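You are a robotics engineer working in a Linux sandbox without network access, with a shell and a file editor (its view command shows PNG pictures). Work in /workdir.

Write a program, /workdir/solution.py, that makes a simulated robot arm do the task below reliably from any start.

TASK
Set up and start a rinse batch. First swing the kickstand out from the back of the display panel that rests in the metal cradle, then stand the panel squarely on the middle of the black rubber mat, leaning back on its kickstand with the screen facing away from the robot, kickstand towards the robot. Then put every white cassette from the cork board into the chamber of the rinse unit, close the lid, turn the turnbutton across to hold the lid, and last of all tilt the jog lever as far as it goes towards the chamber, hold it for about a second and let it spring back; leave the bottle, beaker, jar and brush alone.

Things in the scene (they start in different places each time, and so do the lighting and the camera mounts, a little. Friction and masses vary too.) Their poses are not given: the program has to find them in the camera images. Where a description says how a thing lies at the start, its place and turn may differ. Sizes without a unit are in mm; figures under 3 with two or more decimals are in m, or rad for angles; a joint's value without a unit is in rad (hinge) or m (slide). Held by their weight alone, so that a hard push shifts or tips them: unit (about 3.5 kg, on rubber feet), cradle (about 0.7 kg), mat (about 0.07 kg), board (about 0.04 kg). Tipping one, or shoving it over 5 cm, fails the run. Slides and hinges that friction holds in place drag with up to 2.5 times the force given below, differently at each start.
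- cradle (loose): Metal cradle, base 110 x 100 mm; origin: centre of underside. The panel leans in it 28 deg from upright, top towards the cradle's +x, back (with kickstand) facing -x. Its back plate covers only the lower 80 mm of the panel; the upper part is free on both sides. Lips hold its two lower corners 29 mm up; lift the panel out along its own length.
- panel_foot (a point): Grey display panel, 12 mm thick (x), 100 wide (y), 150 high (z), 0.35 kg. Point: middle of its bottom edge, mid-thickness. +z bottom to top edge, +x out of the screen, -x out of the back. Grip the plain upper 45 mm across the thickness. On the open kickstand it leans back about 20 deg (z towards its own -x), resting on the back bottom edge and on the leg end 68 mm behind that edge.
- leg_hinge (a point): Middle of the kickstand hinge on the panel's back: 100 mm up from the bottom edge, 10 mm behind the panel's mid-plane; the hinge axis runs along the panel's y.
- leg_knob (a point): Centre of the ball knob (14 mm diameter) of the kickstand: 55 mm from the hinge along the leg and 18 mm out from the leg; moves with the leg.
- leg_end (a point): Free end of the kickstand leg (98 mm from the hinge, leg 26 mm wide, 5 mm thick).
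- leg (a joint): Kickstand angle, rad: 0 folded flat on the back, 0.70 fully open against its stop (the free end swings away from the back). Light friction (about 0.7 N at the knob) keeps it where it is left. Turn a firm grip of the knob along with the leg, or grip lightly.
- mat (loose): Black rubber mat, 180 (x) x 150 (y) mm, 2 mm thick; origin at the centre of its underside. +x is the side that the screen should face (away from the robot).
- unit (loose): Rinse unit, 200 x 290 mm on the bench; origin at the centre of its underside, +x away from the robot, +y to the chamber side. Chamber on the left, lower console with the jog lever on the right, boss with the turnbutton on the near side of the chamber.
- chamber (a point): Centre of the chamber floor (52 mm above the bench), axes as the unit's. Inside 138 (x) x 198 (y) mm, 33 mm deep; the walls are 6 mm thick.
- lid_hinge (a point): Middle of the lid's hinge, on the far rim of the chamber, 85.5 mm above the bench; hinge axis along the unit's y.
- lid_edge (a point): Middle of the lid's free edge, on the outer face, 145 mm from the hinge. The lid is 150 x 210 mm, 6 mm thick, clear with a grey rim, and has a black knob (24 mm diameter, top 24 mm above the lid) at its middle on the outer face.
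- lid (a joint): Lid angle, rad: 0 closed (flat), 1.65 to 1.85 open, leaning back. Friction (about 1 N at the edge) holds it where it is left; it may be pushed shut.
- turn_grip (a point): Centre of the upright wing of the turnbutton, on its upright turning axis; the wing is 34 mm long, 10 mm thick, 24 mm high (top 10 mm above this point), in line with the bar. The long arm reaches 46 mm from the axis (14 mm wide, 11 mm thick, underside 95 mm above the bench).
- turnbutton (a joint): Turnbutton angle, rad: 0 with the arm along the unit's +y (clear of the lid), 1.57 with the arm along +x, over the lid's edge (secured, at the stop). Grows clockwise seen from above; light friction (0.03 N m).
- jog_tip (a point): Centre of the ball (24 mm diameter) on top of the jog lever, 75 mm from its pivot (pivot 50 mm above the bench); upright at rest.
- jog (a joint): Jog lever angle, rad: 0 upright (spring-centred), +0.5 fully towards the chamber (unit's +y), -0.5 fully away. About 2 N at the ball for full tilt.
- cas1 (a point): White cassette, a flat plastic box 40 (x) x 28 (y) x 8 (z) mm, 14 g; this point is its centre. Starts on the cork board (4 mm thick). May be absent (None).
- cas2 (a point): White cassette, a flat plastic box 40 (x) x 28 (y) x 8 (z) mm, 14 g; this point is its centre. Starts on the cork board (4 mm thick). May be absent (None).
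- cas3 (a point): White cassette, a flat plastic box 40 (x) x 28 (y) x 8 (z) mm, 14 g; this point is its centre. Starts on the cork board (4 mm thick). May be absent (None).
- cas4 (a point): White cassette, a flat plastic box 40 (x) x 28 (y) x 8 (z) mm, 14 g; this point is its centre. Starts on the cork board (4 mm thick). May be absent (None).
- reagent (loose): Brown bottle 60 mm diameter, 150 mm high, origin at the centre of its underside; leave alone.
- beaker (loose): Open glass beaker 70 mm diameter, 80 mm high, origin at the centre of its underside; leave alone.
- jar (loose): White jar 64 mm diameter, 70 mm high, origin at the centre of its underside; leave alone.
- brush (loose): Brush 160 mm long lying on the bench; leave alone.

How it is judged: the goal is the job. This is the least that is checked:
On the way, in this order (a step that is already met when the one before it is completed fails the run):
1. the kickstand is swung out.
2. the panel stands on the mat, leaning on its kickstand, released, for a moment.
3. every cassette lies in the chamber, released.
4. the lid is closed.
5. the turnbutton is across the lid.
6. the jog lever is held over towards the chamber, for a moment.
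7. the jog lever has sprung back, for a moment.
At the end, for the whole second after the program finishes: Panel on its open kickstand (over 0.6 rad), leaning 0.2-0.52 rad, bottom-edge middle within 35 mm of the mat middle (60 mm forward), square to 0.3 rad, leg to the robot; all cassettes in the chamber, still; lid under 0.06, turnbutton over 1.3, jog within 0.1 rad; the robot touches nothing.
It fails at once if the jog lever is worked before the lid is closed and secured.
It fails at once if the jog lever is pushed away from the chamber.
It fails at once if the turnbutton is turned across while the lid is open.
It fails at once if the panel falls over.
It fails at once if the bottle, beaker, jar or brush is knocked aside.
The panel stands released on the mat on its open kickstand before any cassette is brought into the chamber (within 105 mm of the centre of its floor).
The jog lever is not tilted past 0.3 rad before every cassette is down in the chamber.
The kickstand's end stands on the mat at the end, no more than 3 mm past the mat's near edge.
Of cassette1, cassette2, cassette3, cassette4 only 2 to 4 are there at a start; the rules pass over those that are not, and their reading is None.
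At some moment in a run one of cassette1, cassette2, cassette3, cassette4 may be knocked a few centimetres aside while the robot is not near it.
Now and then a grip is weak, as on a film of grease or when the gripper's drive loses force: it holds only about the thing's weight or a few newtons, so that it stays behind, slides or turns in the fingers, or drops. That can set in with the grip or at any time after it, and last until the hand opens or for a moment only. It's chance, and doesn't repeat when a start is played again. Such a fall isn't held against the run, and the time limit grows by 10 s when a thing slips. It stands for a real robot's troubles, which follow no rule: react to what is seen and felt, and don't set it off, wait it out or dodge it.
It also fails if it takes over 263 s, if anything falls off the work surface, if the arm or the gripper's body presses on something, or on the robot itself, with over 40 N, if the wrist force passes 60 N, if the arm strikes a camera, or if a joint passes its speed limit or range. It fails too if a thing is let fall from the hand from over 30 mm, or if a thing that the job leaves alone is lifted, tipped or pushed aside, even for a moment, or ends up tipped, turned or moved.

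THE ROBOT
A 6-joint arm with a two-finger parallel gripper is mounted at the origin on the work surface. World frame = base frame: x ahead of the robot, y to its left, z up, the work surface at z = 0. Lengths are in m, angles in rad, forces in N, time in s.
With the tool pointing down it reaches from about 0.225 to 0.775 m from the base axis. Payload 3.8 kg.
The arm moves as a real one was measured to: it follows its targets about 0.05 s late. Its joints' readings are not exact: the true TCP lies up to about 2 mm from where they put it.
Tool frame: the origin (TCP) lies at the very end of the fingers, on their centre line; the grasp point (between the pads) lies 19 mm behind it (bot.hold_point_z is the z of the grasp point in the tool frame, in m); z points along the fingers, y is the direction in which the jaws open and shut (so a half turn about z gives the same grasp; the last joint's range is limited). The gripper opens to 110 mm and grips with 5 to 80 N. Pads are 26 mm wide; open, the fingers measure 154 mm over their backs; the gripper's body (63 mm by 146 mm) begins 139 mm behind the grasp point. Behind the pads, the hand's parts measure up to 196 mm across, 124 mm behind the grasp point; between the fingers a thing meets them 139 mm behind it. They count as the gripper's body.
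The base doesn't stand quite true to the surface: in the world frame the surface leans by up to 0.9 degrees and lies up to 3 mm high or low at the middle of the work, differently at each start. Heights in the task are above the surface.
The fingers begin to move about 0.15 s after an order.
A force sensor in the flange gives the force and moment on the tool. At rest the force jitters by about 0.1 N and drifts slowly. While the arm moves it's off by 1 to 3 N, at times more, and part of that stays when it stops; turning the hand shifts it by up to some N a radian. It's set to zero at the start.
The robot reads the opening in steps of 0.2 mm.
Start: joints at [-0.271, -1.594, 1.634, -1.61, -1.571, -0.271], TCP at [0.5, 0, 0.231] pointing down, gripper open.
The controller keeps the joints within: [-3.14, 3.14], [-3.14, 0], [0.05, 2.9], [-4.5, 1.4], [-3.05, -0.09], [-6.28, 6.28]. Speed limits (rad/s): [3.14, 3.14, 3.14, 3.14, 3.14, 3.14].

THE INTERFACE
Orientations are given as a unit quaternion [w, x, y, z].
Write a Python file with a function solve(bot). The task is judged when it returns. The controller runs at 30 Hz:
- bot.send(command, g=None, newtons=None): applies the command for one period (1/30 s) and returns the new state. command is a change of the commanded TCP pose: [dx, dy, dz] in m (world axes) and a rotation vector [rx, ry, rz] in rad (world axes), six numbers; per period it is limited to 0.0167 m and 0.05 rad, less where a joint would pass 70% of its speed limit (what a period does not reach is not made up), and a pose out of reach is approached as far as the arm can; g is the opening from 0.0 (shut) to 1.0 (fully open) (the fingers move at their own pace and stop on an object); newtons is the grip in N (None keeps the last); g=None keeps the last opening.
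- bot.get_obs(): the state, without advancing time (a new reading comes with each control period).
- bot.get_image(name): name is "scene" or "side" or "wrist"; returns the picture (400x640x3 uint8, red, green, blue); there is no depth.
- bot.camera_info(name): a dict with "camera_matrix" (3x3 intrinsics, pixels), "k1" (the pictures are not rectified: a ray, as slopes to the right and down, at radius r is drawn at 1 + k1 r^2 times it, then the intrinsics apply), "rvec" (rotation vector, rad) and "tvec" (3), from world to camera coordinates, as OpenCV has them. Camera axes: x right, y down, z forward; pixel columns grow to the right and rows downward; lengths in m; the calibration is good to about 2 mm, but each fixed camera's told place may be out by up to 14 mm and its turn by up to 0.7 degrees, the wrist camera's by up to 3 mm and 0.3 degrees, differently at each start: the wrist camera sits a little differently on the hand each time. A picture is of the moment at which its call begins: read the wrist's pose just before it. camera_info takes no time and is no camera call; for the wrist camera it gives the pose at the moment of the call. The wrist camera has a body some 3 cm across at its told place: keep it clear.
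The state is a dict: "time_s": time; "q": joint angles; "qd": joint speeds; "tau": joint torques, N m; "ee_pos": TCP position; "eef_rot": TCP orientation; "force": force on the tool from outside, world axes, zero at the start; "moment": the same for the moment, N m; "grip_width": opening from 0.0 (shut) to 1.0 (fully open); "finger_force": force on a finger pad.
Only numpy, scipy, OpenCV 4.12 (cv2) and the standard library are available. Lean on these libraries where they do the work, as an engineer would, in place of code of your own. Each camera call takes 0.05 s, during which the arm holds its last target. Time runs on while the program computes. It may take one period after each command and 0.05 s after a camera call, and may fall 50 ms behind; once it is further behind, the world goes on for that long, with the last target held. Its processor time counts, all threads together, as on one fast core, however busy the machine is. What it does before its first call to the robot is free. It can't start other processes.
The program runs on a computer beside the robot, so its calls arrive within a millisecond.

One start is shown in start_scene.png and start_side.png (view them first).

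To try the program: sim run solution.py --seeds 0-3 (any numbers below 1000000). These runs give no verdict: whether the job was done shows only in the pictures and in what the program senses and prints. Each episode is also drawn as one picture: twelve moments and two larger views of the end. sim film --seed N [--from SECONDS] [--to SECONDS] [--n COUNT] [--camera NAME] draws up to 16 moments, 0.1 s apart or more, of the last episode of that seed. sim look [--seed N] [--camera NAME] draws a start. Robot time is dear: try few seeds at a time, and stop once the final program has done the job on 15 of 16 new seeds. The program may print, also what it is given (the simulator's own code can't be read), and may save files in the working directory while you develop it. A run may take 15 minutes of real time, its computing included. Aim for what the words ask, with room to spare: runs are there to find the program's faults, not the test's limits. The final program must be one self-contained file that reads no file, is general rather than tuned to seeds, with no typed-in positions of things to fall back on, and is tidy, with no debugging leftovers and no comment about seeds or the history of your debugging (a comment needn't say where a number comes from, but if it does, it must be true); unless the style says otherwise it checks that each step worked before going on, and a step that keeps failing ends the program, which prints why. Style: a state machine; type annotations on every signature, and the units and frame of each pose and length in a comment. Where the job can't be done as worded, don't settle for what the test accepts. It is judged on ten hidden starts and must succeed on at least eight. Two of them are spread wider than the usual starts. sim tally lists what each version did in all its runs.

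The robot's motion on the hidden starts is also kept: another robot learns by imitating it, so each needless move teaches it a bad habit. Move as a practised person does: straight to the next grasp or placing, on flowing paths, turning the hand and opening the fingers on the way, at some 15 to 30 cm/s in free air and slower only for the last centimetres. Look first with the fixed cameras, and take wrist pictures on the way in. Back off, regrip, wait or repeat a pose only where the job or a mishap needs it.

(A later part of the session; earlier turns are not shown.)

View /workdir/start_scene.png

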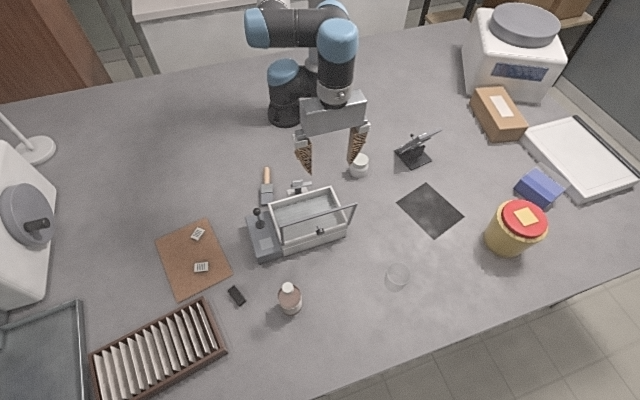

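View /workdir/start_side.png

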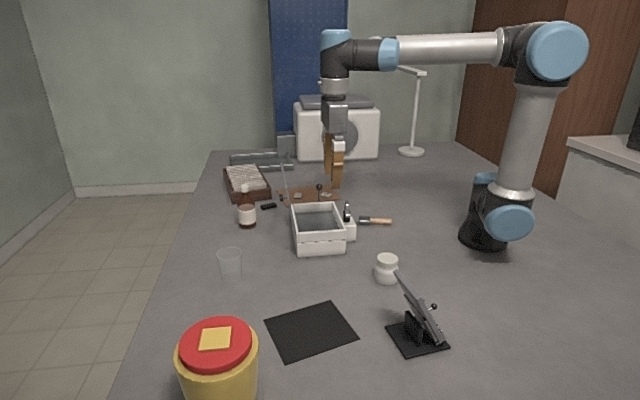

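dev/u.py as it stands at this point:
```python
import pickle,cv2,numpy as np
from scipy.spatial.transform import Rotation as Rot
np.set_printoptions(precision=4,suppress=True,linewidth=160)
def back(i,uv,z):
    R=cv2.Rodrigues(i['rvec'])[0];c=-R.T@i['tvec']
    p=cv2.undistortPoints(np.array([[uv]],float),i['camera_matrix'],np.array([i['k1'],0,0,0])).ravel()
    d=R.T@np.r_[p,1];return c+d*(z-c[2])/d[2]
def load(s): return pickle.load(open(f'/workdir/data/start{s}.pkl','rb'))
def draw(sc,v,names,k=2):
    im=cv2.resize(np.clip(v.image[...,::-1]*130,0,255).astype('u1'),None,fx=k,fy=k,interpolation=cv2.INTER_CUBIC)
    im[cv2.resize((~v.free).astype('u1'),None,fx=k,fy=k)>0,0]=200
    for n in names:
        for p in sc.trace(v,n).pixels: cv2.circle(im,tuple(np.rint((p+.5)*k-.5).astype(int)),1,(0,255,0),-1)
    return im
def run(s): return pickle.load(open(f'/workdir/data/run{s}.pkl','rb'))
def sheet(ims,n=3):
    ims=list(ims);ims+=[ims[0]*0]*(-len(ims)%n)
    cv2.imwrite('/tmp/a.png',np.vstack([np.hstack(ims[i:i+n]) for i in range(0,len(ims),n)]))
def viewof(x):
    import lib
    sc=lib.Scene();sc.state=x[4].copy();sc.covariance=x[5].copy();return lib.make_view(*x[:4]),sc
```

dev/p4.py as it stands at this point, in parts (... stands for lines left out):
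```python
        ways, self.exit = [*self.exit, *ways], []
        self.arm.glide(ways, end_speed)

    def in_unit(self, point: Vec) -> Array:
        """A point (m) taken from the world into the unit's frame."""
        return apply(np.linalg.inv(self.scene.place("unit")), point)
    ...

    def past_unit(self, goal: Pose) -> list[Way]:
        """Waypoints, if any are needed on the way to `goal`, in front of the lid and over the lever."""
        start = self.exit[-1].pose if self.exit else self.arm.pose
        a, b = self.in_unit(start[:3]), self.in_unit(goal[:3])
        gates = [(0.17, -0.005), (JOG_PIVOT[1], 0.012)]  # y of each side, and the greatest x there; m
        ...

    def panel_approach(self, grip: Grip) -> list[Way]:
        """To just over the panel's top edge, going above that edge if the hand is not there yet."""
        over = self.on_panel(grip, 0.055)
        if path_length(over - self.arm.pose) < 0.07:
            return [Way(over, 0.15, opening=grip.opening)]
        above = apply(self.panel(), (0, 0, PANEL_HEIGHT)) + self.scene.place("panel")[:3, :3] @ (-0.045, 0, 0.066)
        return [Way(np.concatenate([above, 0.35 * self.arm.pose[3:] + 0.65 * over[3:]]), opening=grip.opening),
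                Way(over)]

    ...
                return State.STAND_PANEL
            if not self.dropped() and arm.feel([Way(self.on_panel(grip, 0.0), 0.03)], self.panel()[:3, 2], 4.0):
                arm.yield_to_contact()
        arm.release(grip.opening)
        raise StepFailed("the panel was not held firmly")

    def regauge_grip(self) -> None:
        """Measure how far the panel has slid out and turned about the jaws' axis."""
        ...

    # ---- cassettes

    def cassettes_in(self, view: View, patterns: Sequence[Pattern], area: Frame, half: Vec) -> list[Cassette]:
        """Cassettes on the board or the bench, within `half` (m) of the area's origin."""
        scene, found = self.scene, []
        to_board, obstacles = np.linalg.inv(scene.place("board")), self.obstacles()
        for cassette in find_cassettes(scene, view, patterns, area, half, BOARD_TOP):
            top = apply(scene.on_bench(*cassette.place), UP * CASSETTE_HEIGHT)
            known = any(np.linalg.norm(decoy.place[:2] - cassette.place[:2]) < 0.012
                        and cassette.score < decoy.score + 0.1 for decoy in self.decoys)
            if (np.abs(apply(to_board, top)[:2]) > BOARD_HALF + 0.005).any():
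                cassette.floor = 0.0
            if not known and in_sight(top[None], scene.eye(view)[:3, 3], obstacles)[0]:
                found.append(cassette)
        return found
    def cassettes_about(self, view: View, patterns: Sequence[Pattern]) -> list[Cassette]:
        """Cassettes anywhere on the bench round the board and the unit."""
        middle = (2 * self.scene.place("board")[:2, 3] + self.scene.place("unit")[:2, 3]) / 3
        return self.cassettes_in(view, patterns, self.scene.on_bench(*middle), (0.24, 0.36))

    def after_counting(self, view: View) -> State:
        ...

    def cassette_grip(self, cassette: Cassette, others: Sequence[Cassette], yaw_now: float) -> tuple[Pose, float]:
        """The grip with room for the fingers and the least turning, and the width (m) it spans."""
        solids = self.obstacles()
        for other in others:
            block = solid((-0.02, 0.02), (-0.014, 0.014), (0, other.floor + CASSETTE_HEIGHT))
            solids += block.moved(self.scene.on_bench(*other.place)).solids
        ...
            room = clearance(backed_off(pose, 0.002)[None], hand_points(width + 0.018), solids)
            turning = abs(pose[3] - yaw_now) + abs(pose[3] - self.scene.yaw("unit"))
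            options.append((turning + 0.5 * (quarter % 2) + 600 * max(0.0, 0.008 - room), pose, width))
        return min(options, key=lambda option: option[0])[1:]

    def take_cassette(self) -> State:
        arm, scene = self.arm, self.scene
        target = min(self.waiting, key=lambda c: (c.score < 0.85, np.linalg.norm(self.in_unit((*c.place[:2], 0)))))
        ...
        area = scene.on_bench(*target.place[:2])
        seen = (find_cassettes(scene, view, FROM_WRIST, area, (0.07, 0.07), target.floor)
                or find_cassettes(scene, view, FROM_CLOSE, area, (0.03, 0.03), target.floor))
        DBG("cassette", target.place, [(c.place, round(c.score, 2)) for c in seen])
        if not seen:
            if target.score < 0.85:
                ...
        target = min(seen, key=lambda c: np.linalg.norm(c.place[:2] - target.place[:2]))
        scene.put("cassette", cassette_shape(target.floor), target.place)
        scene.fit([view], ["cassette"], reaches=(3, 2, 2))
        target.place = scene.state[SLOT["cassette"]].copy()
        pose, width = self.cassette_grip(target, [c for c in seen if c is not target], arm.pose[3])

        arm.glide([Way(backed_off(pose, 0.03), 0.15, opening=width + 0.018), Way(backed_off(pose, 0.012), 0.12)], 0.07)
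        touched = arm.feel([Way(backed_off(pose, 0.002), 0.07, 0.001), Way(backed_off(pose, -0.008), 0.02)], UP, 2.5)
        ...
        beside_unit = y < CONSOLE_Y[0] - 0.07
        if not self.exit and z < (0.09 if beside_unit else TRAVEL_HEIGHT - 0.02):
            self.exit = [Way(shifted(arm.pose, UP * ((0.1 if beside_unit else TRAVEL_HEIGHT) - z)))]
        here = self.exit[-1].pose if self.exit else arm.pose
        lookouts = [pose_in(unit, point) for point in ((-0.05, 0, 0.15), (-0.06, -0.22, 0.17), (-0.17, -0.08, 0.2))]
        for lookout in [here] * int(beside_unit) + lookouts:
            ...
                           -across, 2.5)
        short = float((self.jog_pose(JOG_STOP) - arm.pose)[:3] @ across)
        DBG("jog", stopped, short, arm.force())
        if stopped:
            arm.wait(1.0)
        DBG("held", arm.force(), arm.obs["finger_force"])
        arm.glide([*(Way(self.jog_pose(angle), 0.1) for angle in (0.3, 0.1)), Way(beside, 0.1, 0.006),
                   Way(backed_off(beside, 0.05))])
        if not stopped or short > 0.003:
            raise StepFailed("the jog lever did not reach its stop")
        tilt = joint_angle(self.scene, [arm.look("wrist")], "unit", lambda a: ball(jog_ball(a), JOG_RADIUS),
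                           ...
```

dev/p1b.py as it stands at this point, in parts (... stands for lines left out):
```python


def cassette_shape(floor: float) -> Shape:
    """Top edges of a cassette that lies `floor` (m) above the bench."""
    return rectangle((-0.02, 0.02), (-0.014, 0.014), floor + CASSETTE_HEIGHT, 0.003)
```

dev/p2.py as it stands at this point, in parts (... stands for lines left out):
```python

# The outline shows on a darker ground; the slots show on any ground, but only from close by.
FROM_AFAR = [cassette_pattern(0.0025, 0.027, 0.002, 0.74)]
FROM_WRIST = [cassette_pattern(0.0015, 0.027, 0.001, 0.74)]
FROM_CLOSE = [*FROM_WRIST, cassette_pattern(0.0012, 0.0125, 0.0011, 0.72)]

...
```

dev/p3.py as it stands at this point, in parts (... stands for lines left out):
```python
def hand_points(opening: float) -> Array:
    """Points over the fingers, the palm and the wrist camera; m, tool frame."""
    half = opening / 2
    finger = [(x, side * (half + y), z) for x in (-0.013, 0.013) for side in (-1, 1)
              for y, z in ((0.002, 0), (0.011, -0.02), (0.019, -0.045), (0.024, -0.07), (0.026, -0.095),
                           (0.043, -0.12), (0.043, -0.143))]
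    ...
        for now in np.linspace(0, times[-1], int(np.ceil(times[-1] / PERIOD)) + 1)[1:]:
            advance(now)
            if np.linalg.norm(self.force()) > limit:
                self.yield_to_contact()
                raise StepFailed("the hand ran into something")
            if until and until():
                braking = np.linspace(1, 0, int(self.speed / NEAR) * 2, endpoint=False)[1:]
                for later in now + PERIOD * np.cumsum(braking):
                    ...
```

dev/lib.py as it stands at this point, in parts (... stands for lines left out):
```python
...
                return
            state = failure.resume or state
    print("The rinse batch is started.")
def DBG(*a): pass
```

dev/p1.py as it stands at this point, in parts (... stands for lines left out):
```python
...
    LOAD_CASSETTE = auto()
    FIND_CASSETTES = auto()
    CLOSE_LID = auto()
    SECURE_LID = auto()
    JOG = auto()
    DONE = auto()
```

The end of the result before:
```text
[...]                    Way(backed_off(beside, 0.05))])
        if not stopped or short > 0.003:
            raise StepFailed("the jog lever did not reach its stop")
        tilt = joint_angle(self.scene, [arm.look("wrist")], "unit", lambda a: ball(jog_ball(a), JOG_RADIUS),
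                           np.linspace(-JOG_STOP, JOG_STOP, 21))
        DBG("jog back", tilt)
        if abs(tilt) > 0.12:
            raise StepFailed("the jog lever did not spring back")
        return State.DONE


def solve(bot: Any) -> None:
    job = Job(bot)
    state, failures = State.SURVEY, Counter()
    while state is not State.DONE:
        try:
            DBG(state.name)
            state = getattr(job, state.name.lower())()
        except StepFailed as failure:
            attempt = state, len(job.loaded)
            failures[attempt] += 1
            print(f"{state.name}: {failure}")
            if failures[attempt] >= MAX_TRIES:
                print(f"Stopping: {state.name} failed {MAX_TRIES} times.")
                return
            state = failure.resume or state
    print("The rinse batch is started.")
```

```bash
cd /workdir/dev; python3 - <<'E'
s=open('p4.py').read()
s=s.replace('''    def in_unit(self''','''    def next_start(self) -> Pose:
        """Where the hand will be once it is clear of the thing last handled."""
        return self.exit[-1].pose if self.exit else self.arm.pose

    def in_unit(self''')
s=s.replace("start = self.exit[-1].pose if self.exit else self.arm.pose","start = self.next_start()").replace("here = self.exit[-1].pose if self.exit else arm.pose","here = self.next_start()")
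s=s.replace('''        over = self.on_panel(grip, 0.055)
        if path_length(over - self.arm.pose) < 0.07:''','''        start, over = self.next_start(), self.on_panel(grip, 0.055)
        if path_length(over - start) < 0.02:''').replace("0.35 * self.arm.pose[3:] + 0.65","0.35 * start[3:] + 0.65")
s=s.replace('''        arm.release(grip.opening)
        raise StepFailed("the panel was not held''','''        arm.release(grip.opening)
        self.exit = [Way(self.on_panel(grip, 0.054), 0.15)]
        raise StepFailed("the panel was not held''')
s=s.replace("self.scene.on_bench(*middle), (0.24, 0.36))","self.scene.on_bench(*middle), (0.22, 0.29))")
a=s.index('            known = any(');b=s.index("            if (np.abs(apply(to_board, top)")
s=s[:a]+s[b:]
s=s.replace("if not known and in_sight","if not self.is_decoy(cassette) and in_sight")
s=s.replace('''    def cassettes_in(self''','''    def is_decoy(self, cassette: Cassette) -> bool:
        return any(np.linalg.norm(decoy.place[:2] - cassette.place[:2]) < 0.015
                   and cassette.score < min(decoy.score + 0.1, 0.9) for decoy in self.decoys)

    def cassettes_in(self''')
s=s.replace('''        DBG("cassette", target.place''','''        seen = [c for c in seen if not self.is_decoy(c)]
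        DBG("cassette", target.place''')
s=s.replace('''        if stopped:
            arm.wait(1.0)''','''        reached = stopped and short < 0.003
        if reached:
            arm.wait(1.0)''').replace("if not stopped or short > 0.003:","if not reached:")
s=s.replace('''        return min(options, key=lambda option: option[0])[1:]
''','''        return min(options, key=lambda option: option[0])[1:]
''')
s=s.replace('''        target.place = scene.state[SLOT["cassette"]].copy()
        pose, width = self.cassette_grip(target, [c for c in seen if c is not target], arm.pose[3])
''','''        target.place = scene.state[SLOT["cassette"]].copy()
        pose, width = self.cassette_grip(target, [c for c in seen if c is not target], arm.pose[3])
''')
# refuse grips that would hit the unit; allow the pads to sit off-centre
a=s.index("        solids = self.obstacles()\n        for other in others");b=s.index("    def take_cassette")
s=s[:a]+'''        obstacles, bench, options = self.obstacles(), self.scene.on_bench(*cassette.place), []
        neighbours = [self.scene.on_bench(*other.place) @ cassette_shape(other.floor).solids[0] for other in others]
        for aside in (0.0, -0.008, 0.008):  # m that the pads sit off the cassette's middle
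            for quarter in range(4):
                turned = bench @ frame(rotvec=(0, 0, quarter * np.pi / 2))
                pose = pose_in(turned, (aside, 0, cassette.floor + 0.002))
                width = 2 * CASSETTE_HALF[1 - quarter % 2]
                hand = backed_off(pose, 0.004)[None], hand_points(width + 0.018)
                room = min(clearance(*hand, obstacles + neighbours), 0.006)
                turning = abs(pose[3] - yaw_now) + abs(pose[3] - self.scene.yaw("unit"))
                if clearance(*hand, obstacles) > 0.002 and abs(pose[3]) < 2.4:
                    cost = turning + 0.5 * (quarter % 2) + 100 * abs(aside) + 800 * (0.006 - room)
                    options.append((cost, room, pose, width))
            if options and min(options, key=lambda option: option[0])[1] > 0.005:
                break
        if not options:
            raise StepFailed("there is no room for the fingers round a cassette")
        return min(options, key=lambda option: option[0])[2:]

'''+s[b:]
open('p4.py','w').write(s)
s=open('p1b.py').read()
s=s.replace('''    """Top edges of a cassette that lies `floor` (m) above the bench."""
    return rectangle((-0.02, 0.02), (-0.014, 0.014), floor + CASSETTE_HEIGHT, 0.003)''','''    """A cassette that lies `floor` (m) above the bench, with its top edges."""
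    x, y, top = (-0.02, 0.02), (-0.014, 0.014), floor + CASSETTE_HEIGHT
    return solid(x, y, (floor, top)) + rectangle(x, y, top, 0.003)''')
open('p1b.py','w').write(s)
s=open('p2.py').read()
s=s.replace("cassette_pattern(0.0015, 0.027, 0.001, 0.74)","cassette_pattern(0.0015, 0.027, 0.001, 0.77)")
open('p2.py','w').write(s)
s=open('p3.py').read()
s=s.replace('''                self.yield_to_contact()
                raise''','''                self.yield_to_contact()
                self.glide([Way(poses[max(0, int(np.searchsorted(times, now)) - 20)], NEAR)])
                raise''').replace("for x in (-0.013, 0.013) for side","for x in (-0.013, 0, 0.013) for side")
open('p3.py','w').write(s)
E
cat p1.py p1b.py p2.py p3.py p4.py > lib.py;echo "def DBG(*a): pass" >> lib.py
cat > syn.py <<'E'
from u import *
import lib,sys,io,contextlib
from lib import *
from multiprocessing import Pool
def one(k):
    r=np.random.default_rng(k);U=r.uniform
    if k==0: u,b,m,c=(.62,-.05,.11),(.51,-.41,.23),(.38,.35,.11),(.68,.18,-.23)
    else:
      while 1:
        u=(U(.49,.65),U(-.17,.11),U(-.16,.16));b=(U(.34,.6),u[1]-U(.29,.42),U(-.7,.7))
        m=(U(.3,.7),U(.1,.52),U(-.1,.4));c=(U(.32,.71),U(.1,.5),U(-.55,.8))
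        if .4<np.hypot(*m[:2])<.74 and .45<np.hypot(*c[:2])<.74 and m[1]-u[1]>.185 and c[1]-u[1]>.2 and np.hypot(m[0]-c[0],m[1]-c[1])>.14: break
    log=[];st={}
    class B:
        def get_obs(s): return dict(ee_pos=[.5,0,.231],eef_rot=[0,0,1,0],grip_width=1,force=np.zeros(3),finger_force=99,moment=0)
    j=Job(B());a=j.arm;sc=j.scene
    for n,p,sh in (('unit',u,UNIT),('board',b,BOARD),('mat',m,MAT),('cradle',c,CRADLE_SOLIDS),('panel',c,SLAB)): sc.put(n,sh,p)
    cas=[Cassette(np.r_[apply(sc.place('board'),(x,y,0))[:2],U(0,3.14)],.004,.95) for x,y in ((.09,.06),(-.09,.06),(.09,-.06))];j.total=3
    sc.fit=lambda *a,**k:None;sc.support=lambda *a:1
    lib.find_cassettes=lambda sc,v,p,ar,h,f:[x for x in cas if np.linalg.norm(x.place[:2]-ar[:2,3])<.02];lib.joint_angle=lambda *a:0
    j.cassettes_in=lambda *a:[x for x in j.waiting if x.floor==.004] if j.loaded else list(cas)
    def step(p): a.pose=p;log.append((st['s'].name,p,max(a.opening,st['w'] if a.opening==0 else 0)))
    a.step=step;a.look=lambda c:None;a.measured_pose=lambda:a.pose;a.width=lambda:a.opening or st['w']
    def close(n):
        a.opening=0;st['w']={8:.0104,60:j.grip.width,20:.028,12:.009}[n];return st['w']
    a.close=close;a.feel=lambda w,*x:(a.glide(w[:-1]) or True) if len(w)>1 else True
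    st['s']=State.SWING_KICKSTAND;st['w']=0
    try:
        while st['s'] is not State.JOG: st['s']=getattr(j,st['s'].name.lower())()
    except StepFailed as e: return f'{k} FAIL {st["s"]} {e} {np.round([u,m,c],2).tolist()}'
    out=[];ob=j.obstacles()
    for n in dict.fromkeys(x[0] for x in log):
        L=[x for x in log if x[0]==n];P=np.array([x[1] for x in L]);J=arm_joints(P)
        if J[:,2].min()<.15 or J[:,2].max()>2.62: out.append((n,'elbow',round(J[:,2].min(),2),round(J[:,2].max(),2)))
        if n in('CLOSE_LID','SECURE_LID'): continue
        for nm,o in (('lid',ob[-3:-2]),('jog/turn',ob[-2:]),('tub',ob[1:5])):
            cl=min(clearance(x[1][None],hand_points(x[2]),o) for x in L[::3])
            if cl<(.006 if nm=='tub' else .015): out.append((n,nm,round(cl,3)))
    return f'{k} {np.round([u,m,c],2).tolist()} {j.grip.width} {j.grip.cost} {out}'.replace('np.float64','') if out else ''
with Pool(4) as p: R=p.map(one,range(300));print('\n'.join(x for x in R if x))
E
OMP_NUM_THREADS=1 python3 syn.py
```

```text
1 [[0.53, -0.17, 0.05], [0.39, 0.37, 0.3], [0.7, 0.16, 0.1]] 0.1 1.0499999999999998 [('TAKE_CASSETTE', 'elbow', (0.0), (2.4)), ('LOAD_CASSETTE', 'elbow', (0.0), (1.95))]
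6 [[0.65, -0.09, 0.13], [0.33, 0.46, 0.31], [0.67, 0.12, -0.23]] 0.1 1.35 [('TAKE_PANEL', 'lid', 0.013)]
14 FAIL State.TAKE_CASSETTE there is no room for the fingers round a cassette [[0.55, -0.12, -0.03], [0.5, 0.13, 0.24], [0.69, 0.11, 0.37]]
16 [[0.51, -0.06, 0.09], [0.33, 0.41, 0.24], [0.63, 0.16, 0.77]] 0.012 0.26 [('SWING_KICKSTAND', 'lid', 0.0), ('TAKE_PANEL', 'lid', 0.0)]
39 [[0.57, -0.02, -0.12], [0.36, 0.2, 0.37], [0.58, 0.41, 0.34]] 0.1 0.95 [('STAND_PANEL', 'elbow', (0.42), (2.66))]
75 [[0.49, -0.13, 0.16], [0.46, 0.38, 0.32], [0.7, 0.18, -0.08]] 0.1 1.0499999999999998 [('TAKE_CASSETTE', 'elbow', (0.0), (2.3)), ('LOAD_CASSETTE', 'elbow', (0.0), (2.08))]
134 [[0.64, -0.03, 0.01], [0.6, 0.38, 0.0], [0.45, 0.34, -0.07]] 0.012 0 [('TAKE_CASSETTE', 'jog/turn', 0.014)]
142 [[0.49, -0.14, 0.05], [0.39, 0.21, 0.07], [0.5, 0.32, 0.54]] 0.012 0 [('TAKE_CASSETTE', 'elbow', (0.11), (2.25)), ('LOAD_CASSETTE', 'elbow', (0.12), (2.07))]
147 [[0.49, -0.17, -0.14], [0.32, 0.49, 0.24], [0.46, 0.14, 0.63]] 0.012 0 [('TAKE_CASSETTE', 'lid', 0.0), ('LOAD_CASSETTE', 'lid', 0.013)]
148 [[0.59, -0.02, 0.08], [0.64, 0.19, 0.21], [0.57, 0.34, 0.8]] 0.012 0.52 [('TAKE_CASSETTE', 'jog/turn', 0.014)]
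161 [[0.57, -0.15, -0.02], [0.38, 0.18, 0.23], [0.53, 0.31, -0.48]] 0.012 0 [('TAKE_CASSETTE', 'elbow', (0.0), (2.31)), ('LOAD_CASSETTE', 'elbow', (0.0), (1.86))]
186 [[0.54, -0.15, -0.08], [0.66, 0.19, 0.22], [0.45, 0.42, 0.64]] 0.012 0 [('TAKE_CASSETTE', 'elbow', (0.0), (1.94)), ('LOAD_CASSETTE', 'elbow', (0.0), (1.94))]
207 [[0.55, -0.11, 0.11], [0.45, 0.24, 0.29], [0.54, 0.46, 0.5]] 0.1 1.0499999999999998 [('TAKE_CASSETTE', 'elbow', (0.0), (2.5)), ('LOAD_CASSETTE', 'elbow', (0.0), (1.94))]
210 [[0.58, -0.06, 0.16], [0.49, 0.15, 0.01], [0.7, 0.15, 0.04]] 0.1 1.0499999999999998 [('SWING_KICKSTAND', 'lid', 0.014), ('TAKE_PANEL', 'lid', 0.01)]
222 [[0.62, 0.04, -0.05], [0.34, 0.27, 0.31], [0.62, 0.36, 0.61]] 0.1 1.0499999999999998 [('STAND_PANEL', 'elbow', (0.64), (2.68))]
226 [[0.61, -0.11, 0.02], [0.4, 0.12, -0.08], [0.65, 0.2, 0.37]] 0.1 0.95 [('STAND_PANEL', 'elbow', (0.59), (2.62))]
230 [[0.55, -0.06, -0.08], [0.37, 0.2, -0.08], [0.54, 0.2, -0.2]] 0.012 0 [('TAKE_CASSETTE', 'lid', 0.013), ('LOAD_CASSETTE', 'lid', 0.015)]
234 FAIL State.TAKE_CASSETTE there is no room for the fingers round a cassette [[0.52, 0.0, 0.12], [0.51, 0.42, 0.37], [0.47, 0.23, -0.29]]
240 [[0.5, -0.05, 0.11], [0.5, 0.42, 0.04], [0.64, 0.15, 0.73]] 0.012 0.26 [('SWING_KICKSTAND', 'lid', 0.0), ('TAKE_PANEL', 'lid', 0.0)]
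259 [[0.51, -0.17, -0.13], [0.3, 0.43, -0.04], [0.52, 0.3, -0.24]] 0.012 0 [('TAKE_CASSETTE', 'elbow', (0.15), (2.19))]
269 [[0.54, -0.04, -0.08], [0.39, 0.33, 0.3], [0.5, 0.48, -0.39]] 0.012 0 [('TAKE_CASSETTE', 'lid', 0.01)]
278 [[0.62, -0.15, -0.02], [0.35, 0.22, 0.15], [0.64, 0.15, 0.78]] 0.012 0.26 [('TAKE_CASSETTE', 'elbow', (0.0), (2.25)), ('LOAD_CASSETTE', 'elbow', (0.0), (1.72))]
280 [[0.56, -0.16, -0.13], [0.43, 0.13, 0.37], [0.46, 0.4, -0.21]] 0.012 0 [('TAKE_CASSETTE', 'elbow', (0.0), (2.26)), ('LOAD_CASSETTE', 'elbow', (0.0), (1.87))]
295 [[0.51, -0.15, 0.15], [0.47, 0.43, 0.01], [0.55, 0.1, 0.59]] 0.012 0 [('TAKE_CASSETTE', 'jog/turn', 0.008)]
```

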